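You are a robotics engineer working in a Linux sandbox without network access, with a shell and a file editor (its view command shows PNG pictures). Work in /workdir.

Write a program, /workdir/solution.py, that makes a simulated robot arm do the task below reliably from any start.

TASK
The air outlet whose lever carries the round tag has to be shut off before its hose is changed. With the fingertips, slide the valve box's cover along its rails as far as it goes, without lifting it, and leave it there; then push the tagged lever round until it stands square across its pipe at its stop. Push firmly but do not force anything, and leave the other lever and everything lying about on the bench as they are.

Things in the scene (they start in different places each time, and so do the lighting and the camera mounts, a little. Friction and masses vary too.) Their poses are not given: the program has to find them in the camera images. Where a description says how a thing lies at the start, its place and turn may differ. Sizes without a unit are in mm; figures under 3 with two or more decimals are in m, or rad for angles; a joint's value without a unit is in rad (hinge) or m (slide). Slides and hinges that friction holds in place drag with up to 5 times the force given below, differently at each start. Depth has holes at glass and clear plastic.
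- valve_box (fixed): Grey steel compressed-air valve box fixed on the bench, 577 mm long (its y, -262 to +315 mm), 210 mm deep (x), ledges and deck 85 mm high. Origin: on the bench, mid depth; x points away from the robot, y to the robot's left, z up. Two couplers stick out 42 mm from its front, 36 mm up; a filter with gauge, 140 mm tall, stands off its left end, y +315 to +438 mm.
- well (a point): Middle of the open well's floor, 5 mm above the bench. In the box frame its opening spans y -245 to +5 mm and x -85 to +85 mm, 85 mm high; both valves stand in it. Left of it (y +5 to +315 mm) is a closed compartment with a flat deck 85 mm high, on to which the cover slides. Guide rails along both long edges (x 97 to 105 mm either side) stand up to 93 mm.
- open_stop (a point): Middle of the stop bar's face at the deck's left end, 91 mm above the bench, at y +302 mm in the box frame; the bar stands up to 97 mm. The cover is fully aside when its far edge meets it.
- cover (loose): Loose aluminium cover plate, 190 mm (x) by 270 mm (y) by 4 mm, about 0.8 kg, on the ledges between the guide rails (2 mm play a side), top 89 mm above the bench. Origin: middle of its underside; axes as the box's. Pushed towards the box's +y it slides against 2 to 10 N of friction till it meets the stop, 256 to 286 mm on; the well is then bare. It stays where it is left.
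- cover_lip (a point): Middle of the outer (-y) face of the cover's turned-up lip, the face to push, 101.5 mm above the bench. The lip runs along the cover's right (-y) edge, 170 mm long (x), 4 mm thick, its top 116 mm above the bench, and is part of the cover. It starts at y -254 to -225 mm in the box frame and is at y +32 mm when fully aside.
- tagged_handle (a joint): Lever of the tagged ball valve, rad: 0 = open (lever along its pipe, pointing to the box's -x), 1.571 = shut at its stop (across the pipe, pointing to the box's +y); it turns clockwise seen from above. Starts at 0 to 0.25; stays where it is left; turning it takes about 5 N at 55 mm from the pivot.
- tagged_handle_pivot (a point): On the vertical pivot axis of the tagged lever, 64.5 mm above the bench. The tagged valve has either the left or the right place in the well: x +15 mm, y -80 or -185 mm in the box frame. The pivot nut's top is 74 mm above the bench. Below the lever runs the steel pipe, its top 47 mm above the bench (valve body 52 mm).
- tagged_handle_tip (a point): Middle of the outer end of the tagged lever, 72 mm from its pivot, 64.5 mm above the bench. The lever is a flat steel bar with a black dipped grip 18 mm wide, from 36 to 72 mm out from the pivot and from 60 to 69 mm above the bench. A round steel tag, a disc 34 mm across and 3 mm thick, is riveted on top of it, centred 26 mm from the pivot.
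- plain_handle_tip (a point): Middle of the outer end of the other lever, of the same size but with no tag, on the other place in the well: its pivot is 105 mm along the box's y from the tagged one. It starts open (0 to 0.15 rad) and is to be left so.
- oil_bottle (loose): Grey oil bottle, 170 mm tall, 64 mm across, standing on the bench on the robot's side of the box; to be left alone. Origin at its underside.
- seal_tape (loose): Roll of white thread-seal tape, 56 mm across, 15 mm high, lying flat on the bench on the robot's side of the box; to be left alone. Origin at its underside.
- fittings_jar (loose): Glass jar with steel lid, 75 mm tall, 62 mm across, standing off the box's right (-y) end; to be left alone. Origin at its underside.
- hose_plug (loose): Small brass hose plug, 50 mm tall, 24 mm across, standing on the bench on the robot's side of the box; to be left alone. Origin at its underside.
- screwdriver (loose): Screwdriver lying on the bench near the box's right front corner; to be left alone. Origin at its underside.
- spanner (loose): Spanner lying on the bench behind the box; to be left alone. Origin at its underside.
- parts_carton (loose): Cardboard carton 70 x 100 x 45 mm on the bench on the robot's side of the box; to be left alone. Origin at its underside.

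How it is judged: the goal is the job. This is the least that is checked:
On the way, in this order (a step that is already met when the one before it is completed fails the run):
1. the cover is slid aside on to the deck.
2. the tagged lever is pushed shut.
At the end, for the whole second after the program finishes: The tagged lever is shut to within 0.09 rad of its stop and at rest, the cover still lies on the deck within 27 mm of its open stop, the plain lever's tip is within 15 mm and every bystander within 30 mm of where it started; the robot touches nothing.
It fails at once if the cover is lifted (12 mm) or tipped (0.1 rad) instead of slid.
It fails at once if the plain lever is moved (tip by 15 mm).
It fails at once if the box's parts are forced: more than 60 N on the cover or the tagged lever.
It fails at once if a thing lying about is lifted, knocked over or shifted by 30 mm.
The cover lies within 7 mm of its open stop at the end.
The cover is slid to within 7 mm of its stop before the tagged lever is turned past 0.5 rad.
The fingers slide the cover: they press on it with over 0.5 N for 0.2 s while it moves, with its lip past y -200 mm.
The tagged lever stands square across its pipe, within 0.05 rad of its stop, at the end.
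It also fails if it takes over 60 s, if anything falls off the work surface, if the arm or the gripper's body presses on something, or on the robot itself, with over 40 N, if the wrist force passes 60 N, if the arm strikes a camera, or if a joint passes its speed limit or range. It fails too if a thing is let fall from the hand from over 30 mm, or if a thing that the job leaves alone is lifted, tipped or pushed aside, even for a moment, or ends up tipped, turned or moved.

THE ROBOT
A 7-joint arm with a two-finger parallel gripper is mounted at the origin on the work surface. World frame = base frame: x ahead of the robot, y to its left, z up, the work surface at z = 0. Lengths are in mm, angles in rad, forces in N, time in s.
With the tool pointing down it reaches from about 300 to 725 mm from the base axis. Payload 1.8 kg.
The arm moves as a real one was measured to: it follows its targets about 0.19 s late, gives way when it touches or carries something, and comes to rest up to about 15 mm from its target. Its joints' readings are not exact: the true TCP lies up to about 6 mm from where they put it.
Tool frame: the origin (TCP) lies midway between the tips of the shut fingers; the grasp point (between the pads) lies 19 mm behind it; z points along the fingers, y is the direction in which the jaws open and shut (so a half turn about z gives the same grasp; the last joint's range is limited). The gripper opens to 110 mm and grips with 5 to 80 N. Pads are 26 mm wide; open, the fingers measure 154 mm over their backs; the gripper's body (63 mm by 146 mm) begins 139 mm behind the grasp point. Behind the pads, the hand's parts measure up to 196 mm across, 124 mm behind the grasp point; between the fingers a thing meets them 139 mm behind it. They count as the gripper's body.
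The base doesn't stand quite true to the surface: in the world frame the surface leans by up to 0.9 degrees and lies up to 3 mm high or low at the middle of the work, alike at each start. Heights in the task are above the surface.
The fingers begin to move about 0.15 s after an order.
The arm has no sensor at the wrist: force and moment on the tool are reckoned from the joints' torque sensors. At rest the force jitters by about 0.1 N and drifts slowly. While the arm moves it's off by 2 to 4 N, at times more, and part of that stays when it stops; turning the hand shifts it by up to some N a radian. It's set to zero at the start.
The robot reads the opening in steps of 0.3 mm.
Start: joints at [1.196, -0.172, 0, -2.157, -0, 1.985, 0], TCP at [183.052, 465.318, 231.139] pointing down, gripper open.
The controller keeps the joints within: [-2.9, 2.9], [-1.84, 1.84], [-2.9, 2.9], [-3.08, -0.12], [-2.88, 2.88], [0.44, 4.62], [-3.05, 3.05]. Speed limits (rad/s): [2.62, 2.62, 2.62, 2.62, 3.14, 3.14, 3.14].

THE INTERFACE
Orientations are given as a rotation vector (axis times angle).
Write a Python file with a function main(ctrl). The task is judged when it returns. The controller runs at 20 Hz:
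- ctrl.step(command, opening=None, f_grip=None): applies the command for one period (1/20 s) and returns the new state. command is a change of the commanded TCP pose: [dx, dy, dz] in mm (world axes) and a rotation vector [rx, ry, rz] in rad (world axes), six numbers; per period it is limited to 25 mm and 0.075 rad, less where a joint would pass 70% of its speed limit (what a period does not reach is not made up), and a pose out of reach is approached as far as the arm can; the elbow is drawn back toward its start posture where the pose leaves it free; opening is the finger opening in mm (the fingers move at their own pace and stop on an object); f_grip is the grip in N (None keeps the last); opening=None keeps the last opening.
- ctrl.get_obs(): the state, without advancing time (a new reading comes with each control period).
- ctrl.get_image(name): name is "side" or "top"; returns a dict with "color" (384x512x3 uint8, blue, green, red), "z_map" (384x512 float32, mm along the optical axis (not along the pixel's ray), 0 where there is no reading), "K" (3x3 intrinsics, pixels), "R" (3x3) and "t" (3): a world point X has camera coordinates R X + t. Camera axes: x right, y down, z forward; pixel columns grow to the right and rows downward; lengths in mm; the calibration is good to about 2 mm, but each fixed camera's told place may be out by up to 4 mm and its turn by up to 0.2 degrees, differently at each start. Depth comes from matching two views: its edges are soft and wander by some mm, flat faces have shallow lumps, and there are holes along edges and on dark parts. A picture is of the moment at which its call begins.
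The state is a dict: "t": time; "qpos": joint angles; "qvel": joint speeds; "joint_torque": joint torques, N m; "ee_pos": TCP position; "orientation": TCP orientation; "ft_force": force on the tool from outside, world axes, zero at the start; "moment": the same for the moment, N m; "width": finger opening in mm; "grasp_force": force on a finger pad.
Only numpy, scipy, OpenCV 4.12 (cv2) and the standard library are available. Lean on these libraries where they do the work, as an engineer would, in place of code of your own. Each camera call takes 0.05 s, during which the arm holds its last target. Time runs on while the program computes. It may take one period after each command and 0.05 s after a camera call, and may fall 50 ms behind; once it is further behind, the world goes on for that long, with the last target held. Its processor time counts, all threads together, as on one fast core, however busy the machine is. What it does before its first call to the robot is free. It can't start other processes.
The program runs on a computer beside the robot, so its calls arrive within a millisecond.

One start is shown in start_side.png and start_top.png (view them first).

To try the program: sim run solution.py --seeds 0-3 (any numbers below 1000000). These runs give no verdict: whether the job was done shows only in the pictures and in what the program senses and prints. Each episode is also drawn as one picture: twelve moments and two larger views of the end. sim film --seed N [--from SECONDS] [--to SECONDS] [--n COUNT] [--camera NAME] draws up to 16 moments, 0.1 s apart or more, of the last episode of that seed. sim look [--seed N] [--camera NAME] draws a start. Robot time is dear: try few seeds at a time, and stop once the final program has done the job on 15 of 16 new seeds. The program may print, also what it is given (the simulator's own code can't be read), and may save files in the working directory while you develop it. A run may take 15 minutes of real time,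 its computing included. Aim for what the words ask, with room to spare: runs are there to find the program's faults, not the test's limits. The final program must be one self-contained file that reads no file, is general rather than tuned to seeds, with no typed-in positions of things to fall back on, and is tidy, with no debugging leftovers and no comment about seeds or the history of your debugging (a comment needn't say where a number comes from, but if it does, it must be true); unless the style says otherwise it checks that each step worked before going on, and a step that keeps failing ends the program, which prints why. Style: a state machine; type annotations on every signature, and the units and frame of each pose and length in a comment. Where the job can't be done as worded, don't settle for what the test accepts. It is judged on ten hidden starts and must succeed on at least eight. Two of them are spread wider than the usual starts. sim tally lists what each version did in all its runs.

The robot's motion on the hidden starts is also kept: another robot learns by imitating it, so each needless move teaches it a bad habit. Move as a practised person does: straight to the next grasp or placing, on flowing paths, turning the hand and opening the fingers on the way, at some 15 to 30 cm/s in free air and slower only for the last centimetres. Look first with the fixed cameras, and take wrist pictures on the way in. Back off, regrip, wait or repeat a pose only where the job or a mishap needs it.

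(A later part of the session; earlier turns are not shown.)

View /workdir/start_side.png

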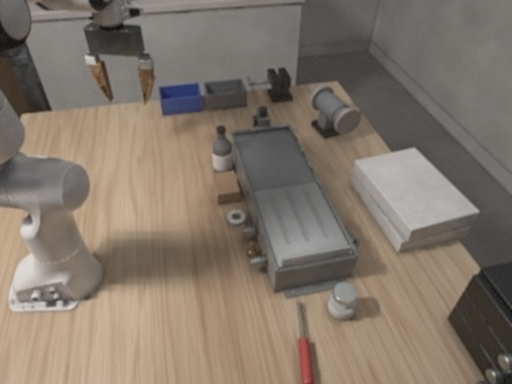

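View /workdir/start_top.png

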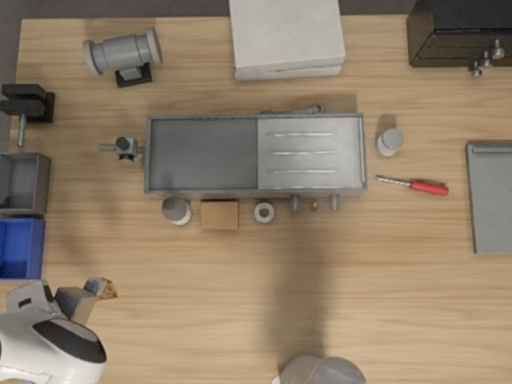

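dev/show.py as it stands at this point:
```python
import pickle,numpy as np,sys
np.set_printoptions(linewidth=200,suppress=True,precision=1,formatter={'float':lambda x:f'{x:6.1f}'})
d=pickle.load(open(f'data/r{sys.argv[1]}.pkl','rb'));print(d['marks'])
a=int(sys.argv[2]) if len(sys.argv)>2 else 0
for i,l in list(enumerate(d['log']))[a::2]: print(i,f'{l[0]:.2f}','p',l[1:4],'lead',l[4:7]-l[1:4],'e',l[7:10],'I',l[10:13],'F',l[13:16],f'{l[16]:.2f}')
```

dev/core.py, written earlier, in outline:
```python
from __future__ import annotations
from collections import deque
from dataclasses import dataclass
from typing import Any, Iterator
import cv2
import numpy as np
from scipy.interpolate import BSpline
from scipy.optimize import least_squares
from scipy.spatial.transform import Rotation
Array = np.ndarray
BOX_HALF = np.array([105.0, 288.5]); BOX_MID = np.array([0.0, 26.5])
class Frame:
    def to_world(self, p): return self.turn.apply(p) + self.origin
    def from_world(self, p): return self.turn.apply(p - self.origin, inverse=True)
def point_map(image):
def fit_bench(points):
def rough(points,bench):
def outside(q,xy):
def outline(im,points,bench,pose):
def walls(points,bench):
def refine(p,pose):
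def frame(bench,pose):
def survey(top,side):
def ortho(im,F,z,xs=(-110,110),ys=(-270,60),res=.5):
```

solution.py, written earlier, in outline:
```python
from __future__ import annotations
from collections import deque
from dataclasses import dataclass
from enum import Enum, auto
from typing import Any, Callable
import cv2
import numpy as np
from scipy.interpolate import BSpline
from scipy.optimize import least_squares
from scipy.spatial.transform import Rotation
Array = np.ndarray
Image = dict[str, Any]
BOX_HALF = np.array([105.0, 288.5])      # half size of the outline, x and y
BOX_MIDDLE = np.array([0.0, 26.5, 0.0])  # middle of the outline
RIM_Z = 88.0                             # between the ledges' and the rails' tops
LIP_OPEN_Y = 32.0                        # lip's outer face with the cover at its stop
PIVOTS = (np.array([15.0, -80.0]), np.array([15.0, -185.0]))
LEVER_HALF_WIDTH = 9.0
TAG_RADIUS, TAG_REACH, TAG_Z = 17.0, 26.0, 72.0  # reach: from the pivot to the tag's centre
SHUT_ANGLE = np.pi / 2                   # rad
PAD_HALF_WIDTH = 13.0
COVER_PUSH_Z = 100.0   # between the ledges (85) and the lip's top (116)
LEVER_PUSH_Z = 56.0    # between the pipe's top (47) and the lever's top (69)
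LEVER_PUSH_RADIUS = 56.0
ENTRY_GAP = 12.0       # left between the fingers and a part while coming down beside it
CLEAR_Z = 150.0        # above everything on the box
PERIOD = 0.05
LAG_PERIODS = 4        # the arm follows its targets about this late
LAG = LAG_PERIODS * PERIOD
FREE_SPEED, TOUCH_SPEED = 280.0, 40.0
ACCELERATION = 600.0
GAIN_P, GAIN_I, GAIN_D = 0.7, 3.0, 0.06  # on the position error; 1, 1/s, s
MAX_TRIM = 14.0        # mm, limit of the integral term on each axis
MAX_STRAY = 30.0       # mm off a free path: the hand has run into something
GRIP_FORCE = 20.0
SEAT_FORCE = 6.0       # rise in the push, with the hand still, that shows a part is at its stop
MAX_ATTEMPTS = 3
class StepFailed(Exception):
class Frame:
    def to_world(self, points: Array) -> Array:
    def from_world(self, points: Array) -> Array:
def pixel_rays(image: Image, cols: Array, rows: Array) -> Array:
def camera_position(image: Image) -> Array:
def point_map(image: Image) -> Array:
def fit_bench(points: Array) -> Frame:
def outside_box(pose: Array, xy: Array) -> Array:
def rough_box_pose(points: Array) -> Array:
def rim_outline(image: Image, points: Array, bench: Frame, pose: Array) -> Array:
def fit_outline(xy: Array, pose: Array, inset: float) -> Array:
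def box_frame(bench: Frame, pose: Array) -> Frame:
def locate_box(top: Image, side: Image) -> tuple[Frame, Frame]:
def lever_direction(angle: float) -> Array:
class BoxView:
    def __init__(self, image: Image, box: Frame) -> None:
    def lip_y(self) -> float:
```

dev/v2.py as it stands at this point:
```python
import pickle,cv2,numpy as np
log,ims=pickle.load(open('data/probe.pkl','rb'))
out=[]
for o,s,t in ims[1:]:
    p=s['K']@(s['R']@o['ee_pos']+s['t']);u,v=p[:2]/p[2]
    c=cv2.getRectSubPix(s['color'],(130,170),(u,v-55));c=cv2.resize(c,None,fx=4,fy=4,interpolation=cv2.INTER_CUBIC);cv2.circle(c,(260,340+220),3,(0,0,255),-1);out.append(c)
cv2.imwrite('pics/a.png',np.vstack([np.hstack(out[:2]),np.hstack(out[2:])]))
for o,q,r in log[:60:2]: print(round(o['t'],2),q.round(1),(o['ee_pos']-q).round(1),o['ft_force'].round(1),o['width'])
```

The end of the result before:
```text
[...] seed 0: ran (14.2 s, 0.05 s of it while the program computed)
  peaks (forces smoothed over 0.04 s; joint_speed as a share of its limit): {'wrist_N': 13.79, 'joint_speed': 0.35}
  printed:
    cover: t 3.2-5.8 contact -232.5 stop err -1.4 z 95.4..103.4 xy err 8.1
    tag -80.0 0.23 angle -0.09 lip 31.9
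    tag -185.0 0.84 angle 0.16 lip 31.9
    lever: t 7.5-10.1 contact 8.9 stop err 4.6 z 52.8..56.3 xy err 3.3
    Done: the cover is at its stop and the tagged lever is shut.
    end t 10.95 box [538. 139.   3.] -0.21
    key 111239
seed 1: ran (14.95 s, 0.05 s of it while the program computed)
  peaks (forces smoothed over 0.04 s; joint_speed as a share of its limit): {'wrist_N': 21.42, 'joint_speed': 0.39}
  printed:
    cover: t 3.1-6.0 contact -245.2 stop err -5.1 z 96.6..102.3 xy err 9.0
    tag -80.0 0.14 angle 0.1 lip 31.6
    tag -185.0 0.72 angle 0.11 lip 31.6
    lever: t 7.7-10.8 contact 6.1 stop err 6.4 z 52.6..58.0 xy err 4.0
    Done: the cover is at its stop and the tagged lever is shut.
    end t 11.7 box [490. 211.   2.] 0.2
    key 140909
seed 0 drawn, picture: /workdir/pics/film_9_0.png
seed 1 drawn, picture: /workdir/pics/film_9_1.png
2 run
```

```bash
cd /workdir; python3 dev/show.py 140909 36; cat > dev/fin.py <<'E'
import sys;sys.path.insert(0,'dev');sys.path.insert(0,'.')
from core import ortho
from solution import *
import pickle
out=[]
for k in sys.argv[1:]:
    d=pickle.load(open(f'data/r{k}.pkl','rb'));tb,sb=locate_box(d['ims'][0][1],d['ims'][1][1])
    c,h=ortho(d['fin'],tb,68,(-110,110),(-270,330),.8);c=cv2.convertScaleAbs(c,alpha=1.4)
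    for x0,x1 in ((6,6),(24,24)):
        r=int((110-x0)/.8);u=int((330-d['pivot'][1])/.8);c[r,u-110:u:4]=(0,0,255)
    cv2.putText(c,k,(60,50),0,.7,(0,255,0),2);out.append(c)
if len(out)%2: out.append(out[0]*0)
cv2.imwrite('pics/a.png',np.vstack([np.hstack(out[i:i+2]) for i in range(0,len(out),2)]))
E
python3 dev/fin.py 111239 140909; sim film --seed 1 --from 6 --to 11.7 --n 16 --camera side
```

View /workdir/pics/a.png

```text
[(59, 117), (149, 212)]
36 2.00 p [-102.4  -66.0  214.8] lead [  36.0  -51.5   -9.3] e [  10.9    0.1   -1.3] I [   1.2  -12.2   -0.2] F [   2.2    2.3    1.6] 1.43
38 2.10 p [ -88.0  -92.0  213.3] lead [  31.2  -51.0  -13.8] e [   8.6   -0.5   -3.4] I [   4.0  -12.3   -1.0] F [   2.6    2.4   -0.7] 1.46
40 2.20 p [ -74.8 -119.8  208.7] lead [  28.3  -46.1  -13.8] e [   5.2    1.0   -3.4] I [   5.8  -12.2   -2.1] F [   3.3    1.4   -0.9] 1.49
42 2.30 p [ -64.3 -146.4  202.6] lead [  30.9  -42.1  -12.6] e [   4.3    3.3   -1.7] I [   7.1  -11.3   -2.8] F [   2.0    3.1   -0.2] 1.52
44 2.40 p [ -54.4 -169.1  197.2] lead [  34.5  -45.9  -15.9] e [   5.3    2.5   -0.7] I [   8.6  -10.4   -3.0] F [   3.3    3.5   -0.6] 1.53
46 2.50 p [ -42.7 -190.7  192.1] lead [  33.5  -51.1  -25.0] e [   5.3   -0.9   -2.0] I [  10.3  -10.4   -3.5] F [   1.5    3.7   -0.6] 1.55
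48 2.60 p [ -30.1 -214.2  184.7] lead [  29.0  -49.9  -36.1] e [   3.4   -3.0   -4.5] I [  11.5  -11.2   -4.6] F [   2.9    3.6   -0.2] 1.56
50 2.70 p [ -18.9 -238.6  172.3] lead [  23.8  -38.9  -43.1] e [   1.3   -2.2   -6.1] I [  12.0  -12.0   -6.4] F [   2.7    2.9    0.8] 1.56
52 2.80 p [ -10.4 -260.4  155.0] lead [  20.2  -22.9  -43.8] e [   0.6    0.1   -6.4] I [  12.2  -12.1   -8.3] F [   3.2    2.9   -0.2] 1.56
54 2.90 p [  -4.7 -276.0  134.9] lead [  16.6   -3.3  -35.9] e [   0.4    4.3   -4.4] I [  12.4  -11.2   -9.8] F [   1.5    1.8   -0.3] 1.56
56 3.00 p [  -0.8 -282.6  115.2] lead [  12.6   10.8  -21.4] e [  -0.2    7.8   -0.8] I [  12.4   -9.1  -10.3] F [   2.6    0.5   -1.0] 1.56
58 3.10 p [   1.4 -280.2   99.7] lead [   9.4   15.4   -3.9] e [  -1.1    8.5    3.7] I [  12.1   -6.5   -9.6] F [   2.0    2.5   -1.7] 1.57
60 3.20 p [   2.9 -272.5   91.6] lead [   6.3   11.8    9.5] e [  -2.1    0.0    5.4] I [  11.6    0.0   -8.7] F [   3.2    2.5   -0.7] 1.58
62 3.30 p [   5.7 -265.7   91.1] lead [   0.4    8.9   11.0] e [  -4.1    0.0    9.6] I [  10.5    0.0   -6.0] F [   2.5    1.1   -1.2] 1.59
64 3.40 p [   8.1 -262.0   93.7] lead [  -6.0    9.2    6.6] e [  -7.0    0.0    7.7] I [   8.6    0.0   -3.5] F [   1.9    1.6    0.1] 1.58
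66 3.50 p [   9.0 -259.6   96.1] lead [ -10.2   10.9    3.9] e [  -8.9    0.0    4.9] I [   6.1    0.0   -1.8] F [   3.7    1.7   -1.1] 1.58
68 3.60 p [   7.4 -257.1   96.9] lead [  -9.3   12.3    4.0] e [  -8.5    0.0    3.4] I [   3.4    0.0   -0.8] F [   4.7    1.7   -1.2] 1.58
70 3.70 p [   4.9 -253.3   97.1] lead [  -6.3   17.0    5.1] e [  -6.1    0.0    3.0] I [   1.4    0.0    0.2] F [   3.4    1.3   -2.7] 1.58
72 3.80 p [   3.8 -248.0   97.8] lead [  -5.7   26.2    4.8] e [  -4.1    0.0    2.7] I [   0.1    0.0    1.0] F [   3.4    2.1   -2.8] 1.58
74 3.90 p [   3.6 -239.1   98.6] lead [  -7.1   34.4    3.7] e [  -3.7    0.0    1.8] I [  -1.1    0.0    1.6] F [   2.7    0.2   -0.2] 1.58
76 4.00 p [   3.2 -225.0   98.9] lead [  -7.6   37.2    3.7] e [  -3.4    0.0    1.2] I [  -2.1    0.0    2.0] F [   2.9    0.5   -1.3] 1.58
78 4.10 p [   2.7 -207.1   99.3] lead [  -7.5   36.3    3.4] e [  -3.0    0.0    0.9] I [  -3.1    0.0    2.3] F [   4.0    1.7   -2.3] 1.58
80 4.20 p [   1.8 -188.3   99.8] lead [  -6.6   34.5    2.8] e [  -2.2    0.0    0.5] I [  -3.8    0.0    2.5] F [   3.0   -0.1   -0.7] 1.58
82 4.30 p [   0.9 -170.2  100.3] lead [  -5.5   33.4    1.9] e [  -1.3    0.0   -0.0] I [  -4.3    0.0    2.5] F [   2.9    1.9   -0.2] 1.58
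84 4.40 p [   0.4 -152.8  100.5] lead [  -4.9   33.0    1.3] e [  -0.6    0.0   -0.4] I [  -4.5    0.0    2.4] F [   2.8    1.0   -1.2] 1.58
86 4.50 p [   0.1 -135.8  100.6] lead [  -4.7   33.1    1.1] e [  -0.2    0.0   -0.6] I [  -4.6    0.0    2.2] F [   4.0   -0.8   -0.3] 1.58
88 4.60 p [   0.0 -118.9  100.6] lead [  -4.6   33.2    1.1] e [  -0.1    0.0   -0.6] I [  -4.6    0.0    2.1] F [   2.8    0.7    0.5] 1.58
90 4.70 p [  -0.2 -102.0  100.6] lead [  -4.3   33.2    0.9] e [   0.1    0.0   -0.6] I [  -4.6    0.0    1.9] F [   2.9    1.1   -0.6] 1.58
92 4.80 p [  -0.5  -84.9  100.5] lead [  -3.7   33.1    0.9] e [   0.3    0.0   -0.5] I [  -4.5    0.0    1.7] F [   4.8    1.5    0.5] 1.58
94 4.90 p [  -1.4  -67.8  100.3] lead [  -1.9   33.0    1.1] e [   0.9    0.0   -0.4] I [  -4.3    0.0    1.6] F [   3.2    1.0    0.7] 1.58
96 5.00 p [  -2.7  -50.7  100.2] lead [   1.0   31.4    1.2] e [   2.0    0.0   -0.2] I [  -3.8    0.0    1.5] F [   2.6    0.1   -0.1] 1.58
98 5.10 p [  -4.3  -34.2  100.2] lead [   4.8   27.8    1.2] e [   3.5    0.0   -0.1] I [  -2.9    0.0    1.5] F [   4.4    2.0    0.4] 1.58
100 5.20 p [  -5.5  -19.2  101.1] lead [   8.4   22.9   -0.5] e [   5.1    0.0   -0.5] I [  -1.5    0.0    1.3] F [   3.7    2.5    0.3] 1.58
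102 5.30 p [  -5.4   -6.6  102.1] lead [   9.6   17.3   -3.1] e [   5.6    0.0   -1.7] I [   0.2    0.0    0.9] F [   2.2    2.4    0.1] 1.58
104 5.40 p [  -4.7    2.9  102.2] lead [   9.6   12.2   -3.8] e [   5.1    0.0   -2.3] I [   1.8    0.0    0.3] F [   2.7    1.4    1.8] 1.58
106 5.50 p [  -3.3    8.9  101.8] lead [   8.4   10.2   -3.4] e [   4.0    0.0   -2.0] I [   3.1    0.0   -0.4] F [   1.9    0.9    0.9] 1.58
108 5.60 p [  -1.9   12.4  101.3] lead [   6.8   10.7   -3.0] e [   2.6    0.0   -1.6] I [   3.9    0.0   -0.9] F [   1.4    1.6    0.8] 1.58
110 5.70 p [  -1.1   13.6  100.7] lead [   5.9   13.5   -2.4] e [   1.4    0.0   -1.1] I [   4.4    0.0   -1.3] F [   0.8   -1.0    1.7] 1.58
112 5.80 p [  -0.8   13.7  100.3] lead [   5.9   17.4   -1.7] e [   0.9   -0.0   -0.4] I [   4.8   -0.0   -1.4] F [   0.5   -2.7    2.1] 1.58
114 5.90 p [  -0.6   13.8  100.2] lead [   5.9   21.3   -1.7] e [   0.7    0.0   -0.2] I [   5.0    0.0   -1.5] F [  -0.4   -3.8    2.5] 1.58
116 6.00 p [  -0.5   13.9  100.2] lead [   5.9   25.2   -1.9] e [   0.5    0.0   -0.2] I [   5.1    0.0   -1.5] F [  -1.6   -5.1    3.1] 1.58
118 6.15 p [  -0.3   13.8  100.2] lead [   5.1    9.6   -1.7] e [  -0.1   -0.1    0.0] I [   5.1   -0.0   -1.5] F [  -1.3   -5.0    3.1] 1.58
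120 6.25 p [  -0.2   13.4  100.1] lead [   4.0  -10.7   -1.3] e [  -0.2    0.2    0.0] I [   5.1    0.0   -1.5] F [   0.1    1.3    0.7] 1.58
122 6.35 p [   0.3   11.0  100.1] lead [   1.3  -26.2   -1.0] e [  -0.4   -1.8    0.1] I [   5.0   -0.3   -1.5] F [   0.0    4.3   -0.2] 1.57
124 6.45 p [   2.2    1.5  100.0] lead [  -6.6  -40.2   -0.7] e [  -2.3   -5.0    0.2] I [   4.5   -1.6   -1.5] F [   2.6    5.3    0.6] 1.56
126 6.55 p [   3.3  -17.1   98.8] lead [ -16.5  -46.9    2.1] e [  -6.0   -5.3    0.8] I [   3.0   -3.2   -1.3] F [   5.0    5.5   -0.1] 1.55
128 6.65 p [   0.2  -42.5   97.0] lead [ -20.0  -46.5    6.7] e [  -8.0   -2.8    2.9] I [   0.6   -4.3   -0.6] F [   4.4    4.5    0.3] 1.54
130 6.75 p [  -6.0  -70.3   97.1] lead [ -18.5  -46.0    7.8] e [  -7.0   -1.0    4.2] I [  -1.6   -4.7    0.6] F [   2.8    2.1   -0.9] 1.52
132 6.85 p [ -12.4  -97.7   99.3] lead [ -16.9  -45.7    3.8] e [  -5.0   -0.4    3.0] I [  -3.2   -4.8    1.7] F [   2.9    3.9   -1.0] 1.51
134 6.95 p [ -18.9 -124.5  101.6] lead [ -15.6  -46.1   -2.0] e [  -3.4   -0.4    0.3] I [  -4.3   -4.9    2.0] F [   2.9    3.2    1.6] 1.49
136 7.05 p [ -25.2 -151.0  101.9] lead [ -13.0  -42.9   -5.7] e [  -1.7   -0.8   -1.7] I [  -5.0   -5.1    1.6] F [   3.8    1.2   -0.9] 1.48
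138 7.15 p [ -31.0 -176.7   99.7] lead [  -9.9  -34.5   -7.0] e [  -0.6   -1.3   -1.9] I [  -5.2   -5.5    1.0] F [   2.4    2.0   -0.2] 1.47
140 7.25 p [ -36.3 -198.9   96.5] lead [  -5.0  -19.2   -9.0] e [   0.8    0.5   -1.3] I [  -5.1   -5.5    0.5] F [   1.3    1.3   -0.8] 1.46
142 7.35 p [ -40.6 -214.2   93.5] lead [   0.9   -4.8  -15.7] e [   2.8    3.1   -2.0] I [  -4.4   -4.8    0.0] F [   1.6   -0.1    0.5] 1.45
144 7.45 p [ -42.1 -221.0   89.7] lead [   3.7    2.9  -28.1] e [   4.0    4.1   -4.5] I [  -3.3   -3.6   -1.1] F [   0.6    1.7    0.6] 1.45
146 7.55 p [ -41.0 -222.0   81.8] lead [   1.3    6.6  -32.0] e [   3.4    4.2   -6.6] I [  -2.2   -2.3   -2.9] F [   1.5    1.7    1.2] 1.45
148 7.65 p [ -40.5 -219.9   69.1] lead [  -1.3    8.3  -25.0] e [   2.0    3.4   -8.3] I [  -1.5   -1.2   -5.3] F [   3.5    0.6    0.4] 1.46
150 7.75 p [ -42.1 -216.3   55.5] lead [   1.1    8.9   -3.4] e [   2.7    0.3   -6.0] I [  -0.7   -0.1   -8.2] F [   3.5    1.0    1.0] 1.47
152 7.85 p [ -44.2 -211.6   46.6] lead [   3.1    8.4   13.1] e [   2.7    0.1    6.1] I [   0.1    0.0   -7.2] F [   1.9    2.8   -2.0] 1.50
154 7.95 p [ -42.9 -208.5   47.4] lead [   0.4    9.3   11.9] e [   2.1   -0.1    9.9] I [   0.9   -0.0   -4.3] F [   2.8   -0.3    0.9] 1.49
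156 8.05 p [ -39.9 -206.4   51.7] lead [  -6.2   11.7    4.3] e [  -1.2    0.1    6.5] I [   0.8   -0.1   -2.0] F [   0.6   -3.6   -0.9] 1.45
158 8.15 p [ -40.5 -206.6   52.7] lead [  -5.0   15.9    3.7] e [  -3.0    0.3    3.4] I [  -0.2    0.0   -0.9] F [   3.4   -1.9    0.0] 1.40
160 8.25 p [ -40.8 -206.6   52.8] lead [  -3.9   19.8    5.5] e [  -2.2    0.2    3.2] I [  -0.9    0.1    0.1] F [   1.4   -3.3   -0.9] 1.36
162 8.35 p [ -40.9 -206.5   52.8] lead [  -4.0   23.8    6.6] e [  -2.1    0.2    3.2] I [  -1.5    0.2    1.1] F [   0.0   -6.7   -0.3] 1.35
164 8.45 p [ -41.1 -206.4   53.0] lead [  -3.6   27.7    7.1] e [  -1.9    0.2    3.1] I [  -2.1    0.2    2.0] F [   0.8   -8.0   -2.2] 1.34
166 8.55 p [ -41.1 -205.8   53.0] lead [  -3.5   31.1    8.0] e [  -1.9    0.2    3.0] I [  -2.6    0.3    2.9] F [  -0.1   -8.5   -1.1] 1.34
168 8.65 p [ -41.1 -203.6   53.0] lead [  -3.6   35.8    8.9] e [  -2.3    0.3    3.0] I [  -3.3    0.4    3.8] F [  -0.5   -9.0   -1.9] 1.33
170 8.75 p [ -41.5 -199.5   53.0] lead [  -2.0   38.5    9.9] e [  -2.9    0.6    3.0] I [  -4.1    0.8    4.7] F [  -0.7   -8.8   -1.8] 1.28
172 8.85 p [ -41.6 -193.8   53.1] lead [   0.2   39.7   10.4] e [  -3.2    0.9    2.9] I [  -4.9    1.4    5.6] F [  -0.8   -9.4   -2.2] 1.21
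174 8.95 p [ -41.0 -187.4   53.1] lead [   2.4   40.4   11.4] e [  -3.9    1.6    2.9] I [  -5.8    2.4    6.5] F [  -2.5   -9.6   -3.4] 1.14
176 9.05 p [ -40.2 -181.3   53.1] lead [   5.9   40.9   12.2] e [  -4.0    2.2    2.9] I [  -6.7    3.7    7.4] F [  -0.9  -10.5   -2.8] 1.04
178 9.15 p [ -39.2 -175.3   53.2] lead [  10.0   40.8   13.1] e [  -3.6    2.6    2.9] I [  -7.3    5.2    8.2] F [  -2.1  -12.4   -1.5] 0.94
180 9.25 p [ -38.0 -169.1   53.8] lead [  14.9   39.7   12.8] e [  -3.0    2.6    2.6] I [  -7.6    6.7    9.0] F [  -3.7   -9.8   -2.9] 0.83
182 9.35 p [ -37.2 -162.5   55.3] lead [  21.7   36.3   10.6] e [  -1.6    1.7    1.5] I [  -7.5    8.1    9.6] F [  -5.3   -8.7   -2.7] 0.72
184 9.45 p [ -35.9 -156.1   57.1] lead [  28.6   31.7    7.3] e [   0.0   -0.0   -0.3] I [  -6.8    8.8    9.6] F [  -6.5   -9.4   -2.7] 0.62
186 9.55 p [ -33.5 -151.0   57.9] lead [  34.0   27.8    5.5] e [   1.1   -1.6   -1.6] I [  -5.8    9.0    9.2] F [  -8.0   -6.4   -2.2] 0.52
188 9.65 p [ -30.3 -147.0   57.7] lead [  37.6   25.1    6.0] e [   1.1   -2.1   -1.7] I [  -4.7    8.8    8.7] F [ -10.3   -5.1    1.6] 0.44
190 9.75 p [ -26.4 -143.2   57.9] lead [  39.8   20.8    4.8] e [   1.1   -2.4   -1.8] I [  -3.6    8.4    8.2] F [ -12.2   -3.1    1.0] 0.36
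192 9.85 p [ -22.0 -139.9   57.8] lead [  40.6   16.9    4.7] e [   0.8   -2.4   -1.8] I [  -2.6    7.9    7.6] F [ -13.9   -2.4    1.1] 0.31
194 9.95 p [ -17.8 -137.1   57.9] lead [  41.5   12.8    3.9] e [   0.5   -2.2   -1.9] I [  -1.8    7.5    7.1] F [ -14.1   -1.6    0.4] 0.26
196 10.05 p [ -13.7 -134.5   57.9] lead [  42.3    8.2    3.4] e [   0.4   -2.4   -1.9] I [  -1.1    6.9    6.5] F [ -13.0   -0.0    2.4] 0.18
198 10.15 p [  -9.3 -132.1   57.9] lead [  42.5    3.6    2.8] e [   0.2   -2.7   -1.9] I [  -0.5    6.1    6.0] F [ -13.3    1.3    3.3] 0.11
200 10.25 p [  -4.8 -130.5   57.8] lead [  42.4   -0.6    2.3] e [   0.0   -2.9   -1.8] I [  -0.0    5.2    5.4] F [ -14.6    2.6    1.6] 0.06
202 10.35 p [  -0.7 -129.5   57.8] lead [  42.5   -3.9    1.7] e [  -0.2   -2.7   -1.8] I [   0.3    4.4    4.8] F [ -15.4    2.9    3.3] 0.04
204 10.45 p [  -0.4 -129.4   57.9] lead [  46.1   -6.4    1.3] e [  -0.3   -2.7   -1.7] I [   0.4    3.6    4.3] F [ -17.5    3.1    5.0] 0.03
206 10.55 p [  -0.4 -129.4   57.9] lead [  50.0   -7.8    0.5] e [  -0.3   -2.7   -1.9] I [   0.3    2.8    3.7] F [ -18.9    4.3    6.4] 0.03
208 10.65 p [  -0.3 -129.5   58.0] lead [  53.8   -9.2   -0.3] e [  -0.3   -2.6   -2.0] I [   0.2    2.0    3.2] F [ -19.8    4.8    6.7] 0.02
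210 10.75 p [  -0.3 -129.5   58.0] lead [  57.6  -10.6   -0.9] e [  -0.3   -2.5   -2.0] I [   0.1    1.2    2.6] F [ -21.0    4.9    7.3] 0.02
212 10.85 p [  -0.2 -129.6   58.1] lead [  43.9   -8.3   -0.4] e [   0.0    0.0    0.0] I [   0.1    0.9    2.3] F [ -21.8    5.8    8.3] 0.02
214 10.95 p [  -0.7 -129.5   57.9] lead [  10.0   -2.2    3.5] e [   0.1    0.0    0.0] I [   0.1    0.9    2.3] F [ -17.7    4.8    9.1] 0.02
216 11.05 p [  -1.5 -129.4   57.7] lead [  -8.0    0.5   12.8] e [   0.2   -0.1    0.2] I [   0.2    0.8    2.3] F [  -6.8    2.8    3.3] 0.02
218 11.15 p [  -1.8 -129.4   58.6] lead [ -16.0    0.5   30.2] e [  -4.1   -0.2    2.2] I [  -0.7    0.8    2.8] F [  -2.4    0.2   -1.9] 0.02
220 11.25 p [  -5.9 -129.1   66.1] lead [ -13.0   -0.0   49.2] e [  -6.2   -0.2    6.8] I [  -2.5    0.7    4.4] F [  -4.5   -0.0   -3.0] 0.01
222 11.35 p [  -6.6 -128.5   83.4] lead [ -13.2   -1.2   54.8] e [  -5.0   -0.7    9.2] I [  -4.0    0.6    7.1] F [  -3.5    1.1   -2.7] 0.01
224 11.45 p [  -8.0 -127.9  108.0] lead [ -13.0   -2.7   44.7] e [  -5.0   -1.3    8.1] I [  -5.5    0.2    9.6] F [  -3.4    0.2    0.2] 0.01
226 11.55 p [ -10.3 -127.7  132.9] lead [  -9.4   -3.6   23.1] e [  -3.1   -1.8    2.9] I [  -6.6   -0.3   11.0] F [  -3.7    1.7    0.9] 0.01
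228 11.65 p [ -11.6 -128.1  151.4] lead [  -7.4   -3.3    0.5] e [  -1.1   -1.7   -5.0] I [  -7.0   -0.8   10.1] F [  -4.3   -0.1    1.5] 0.01
picture: /workdir/pics/part_0_1.png
```

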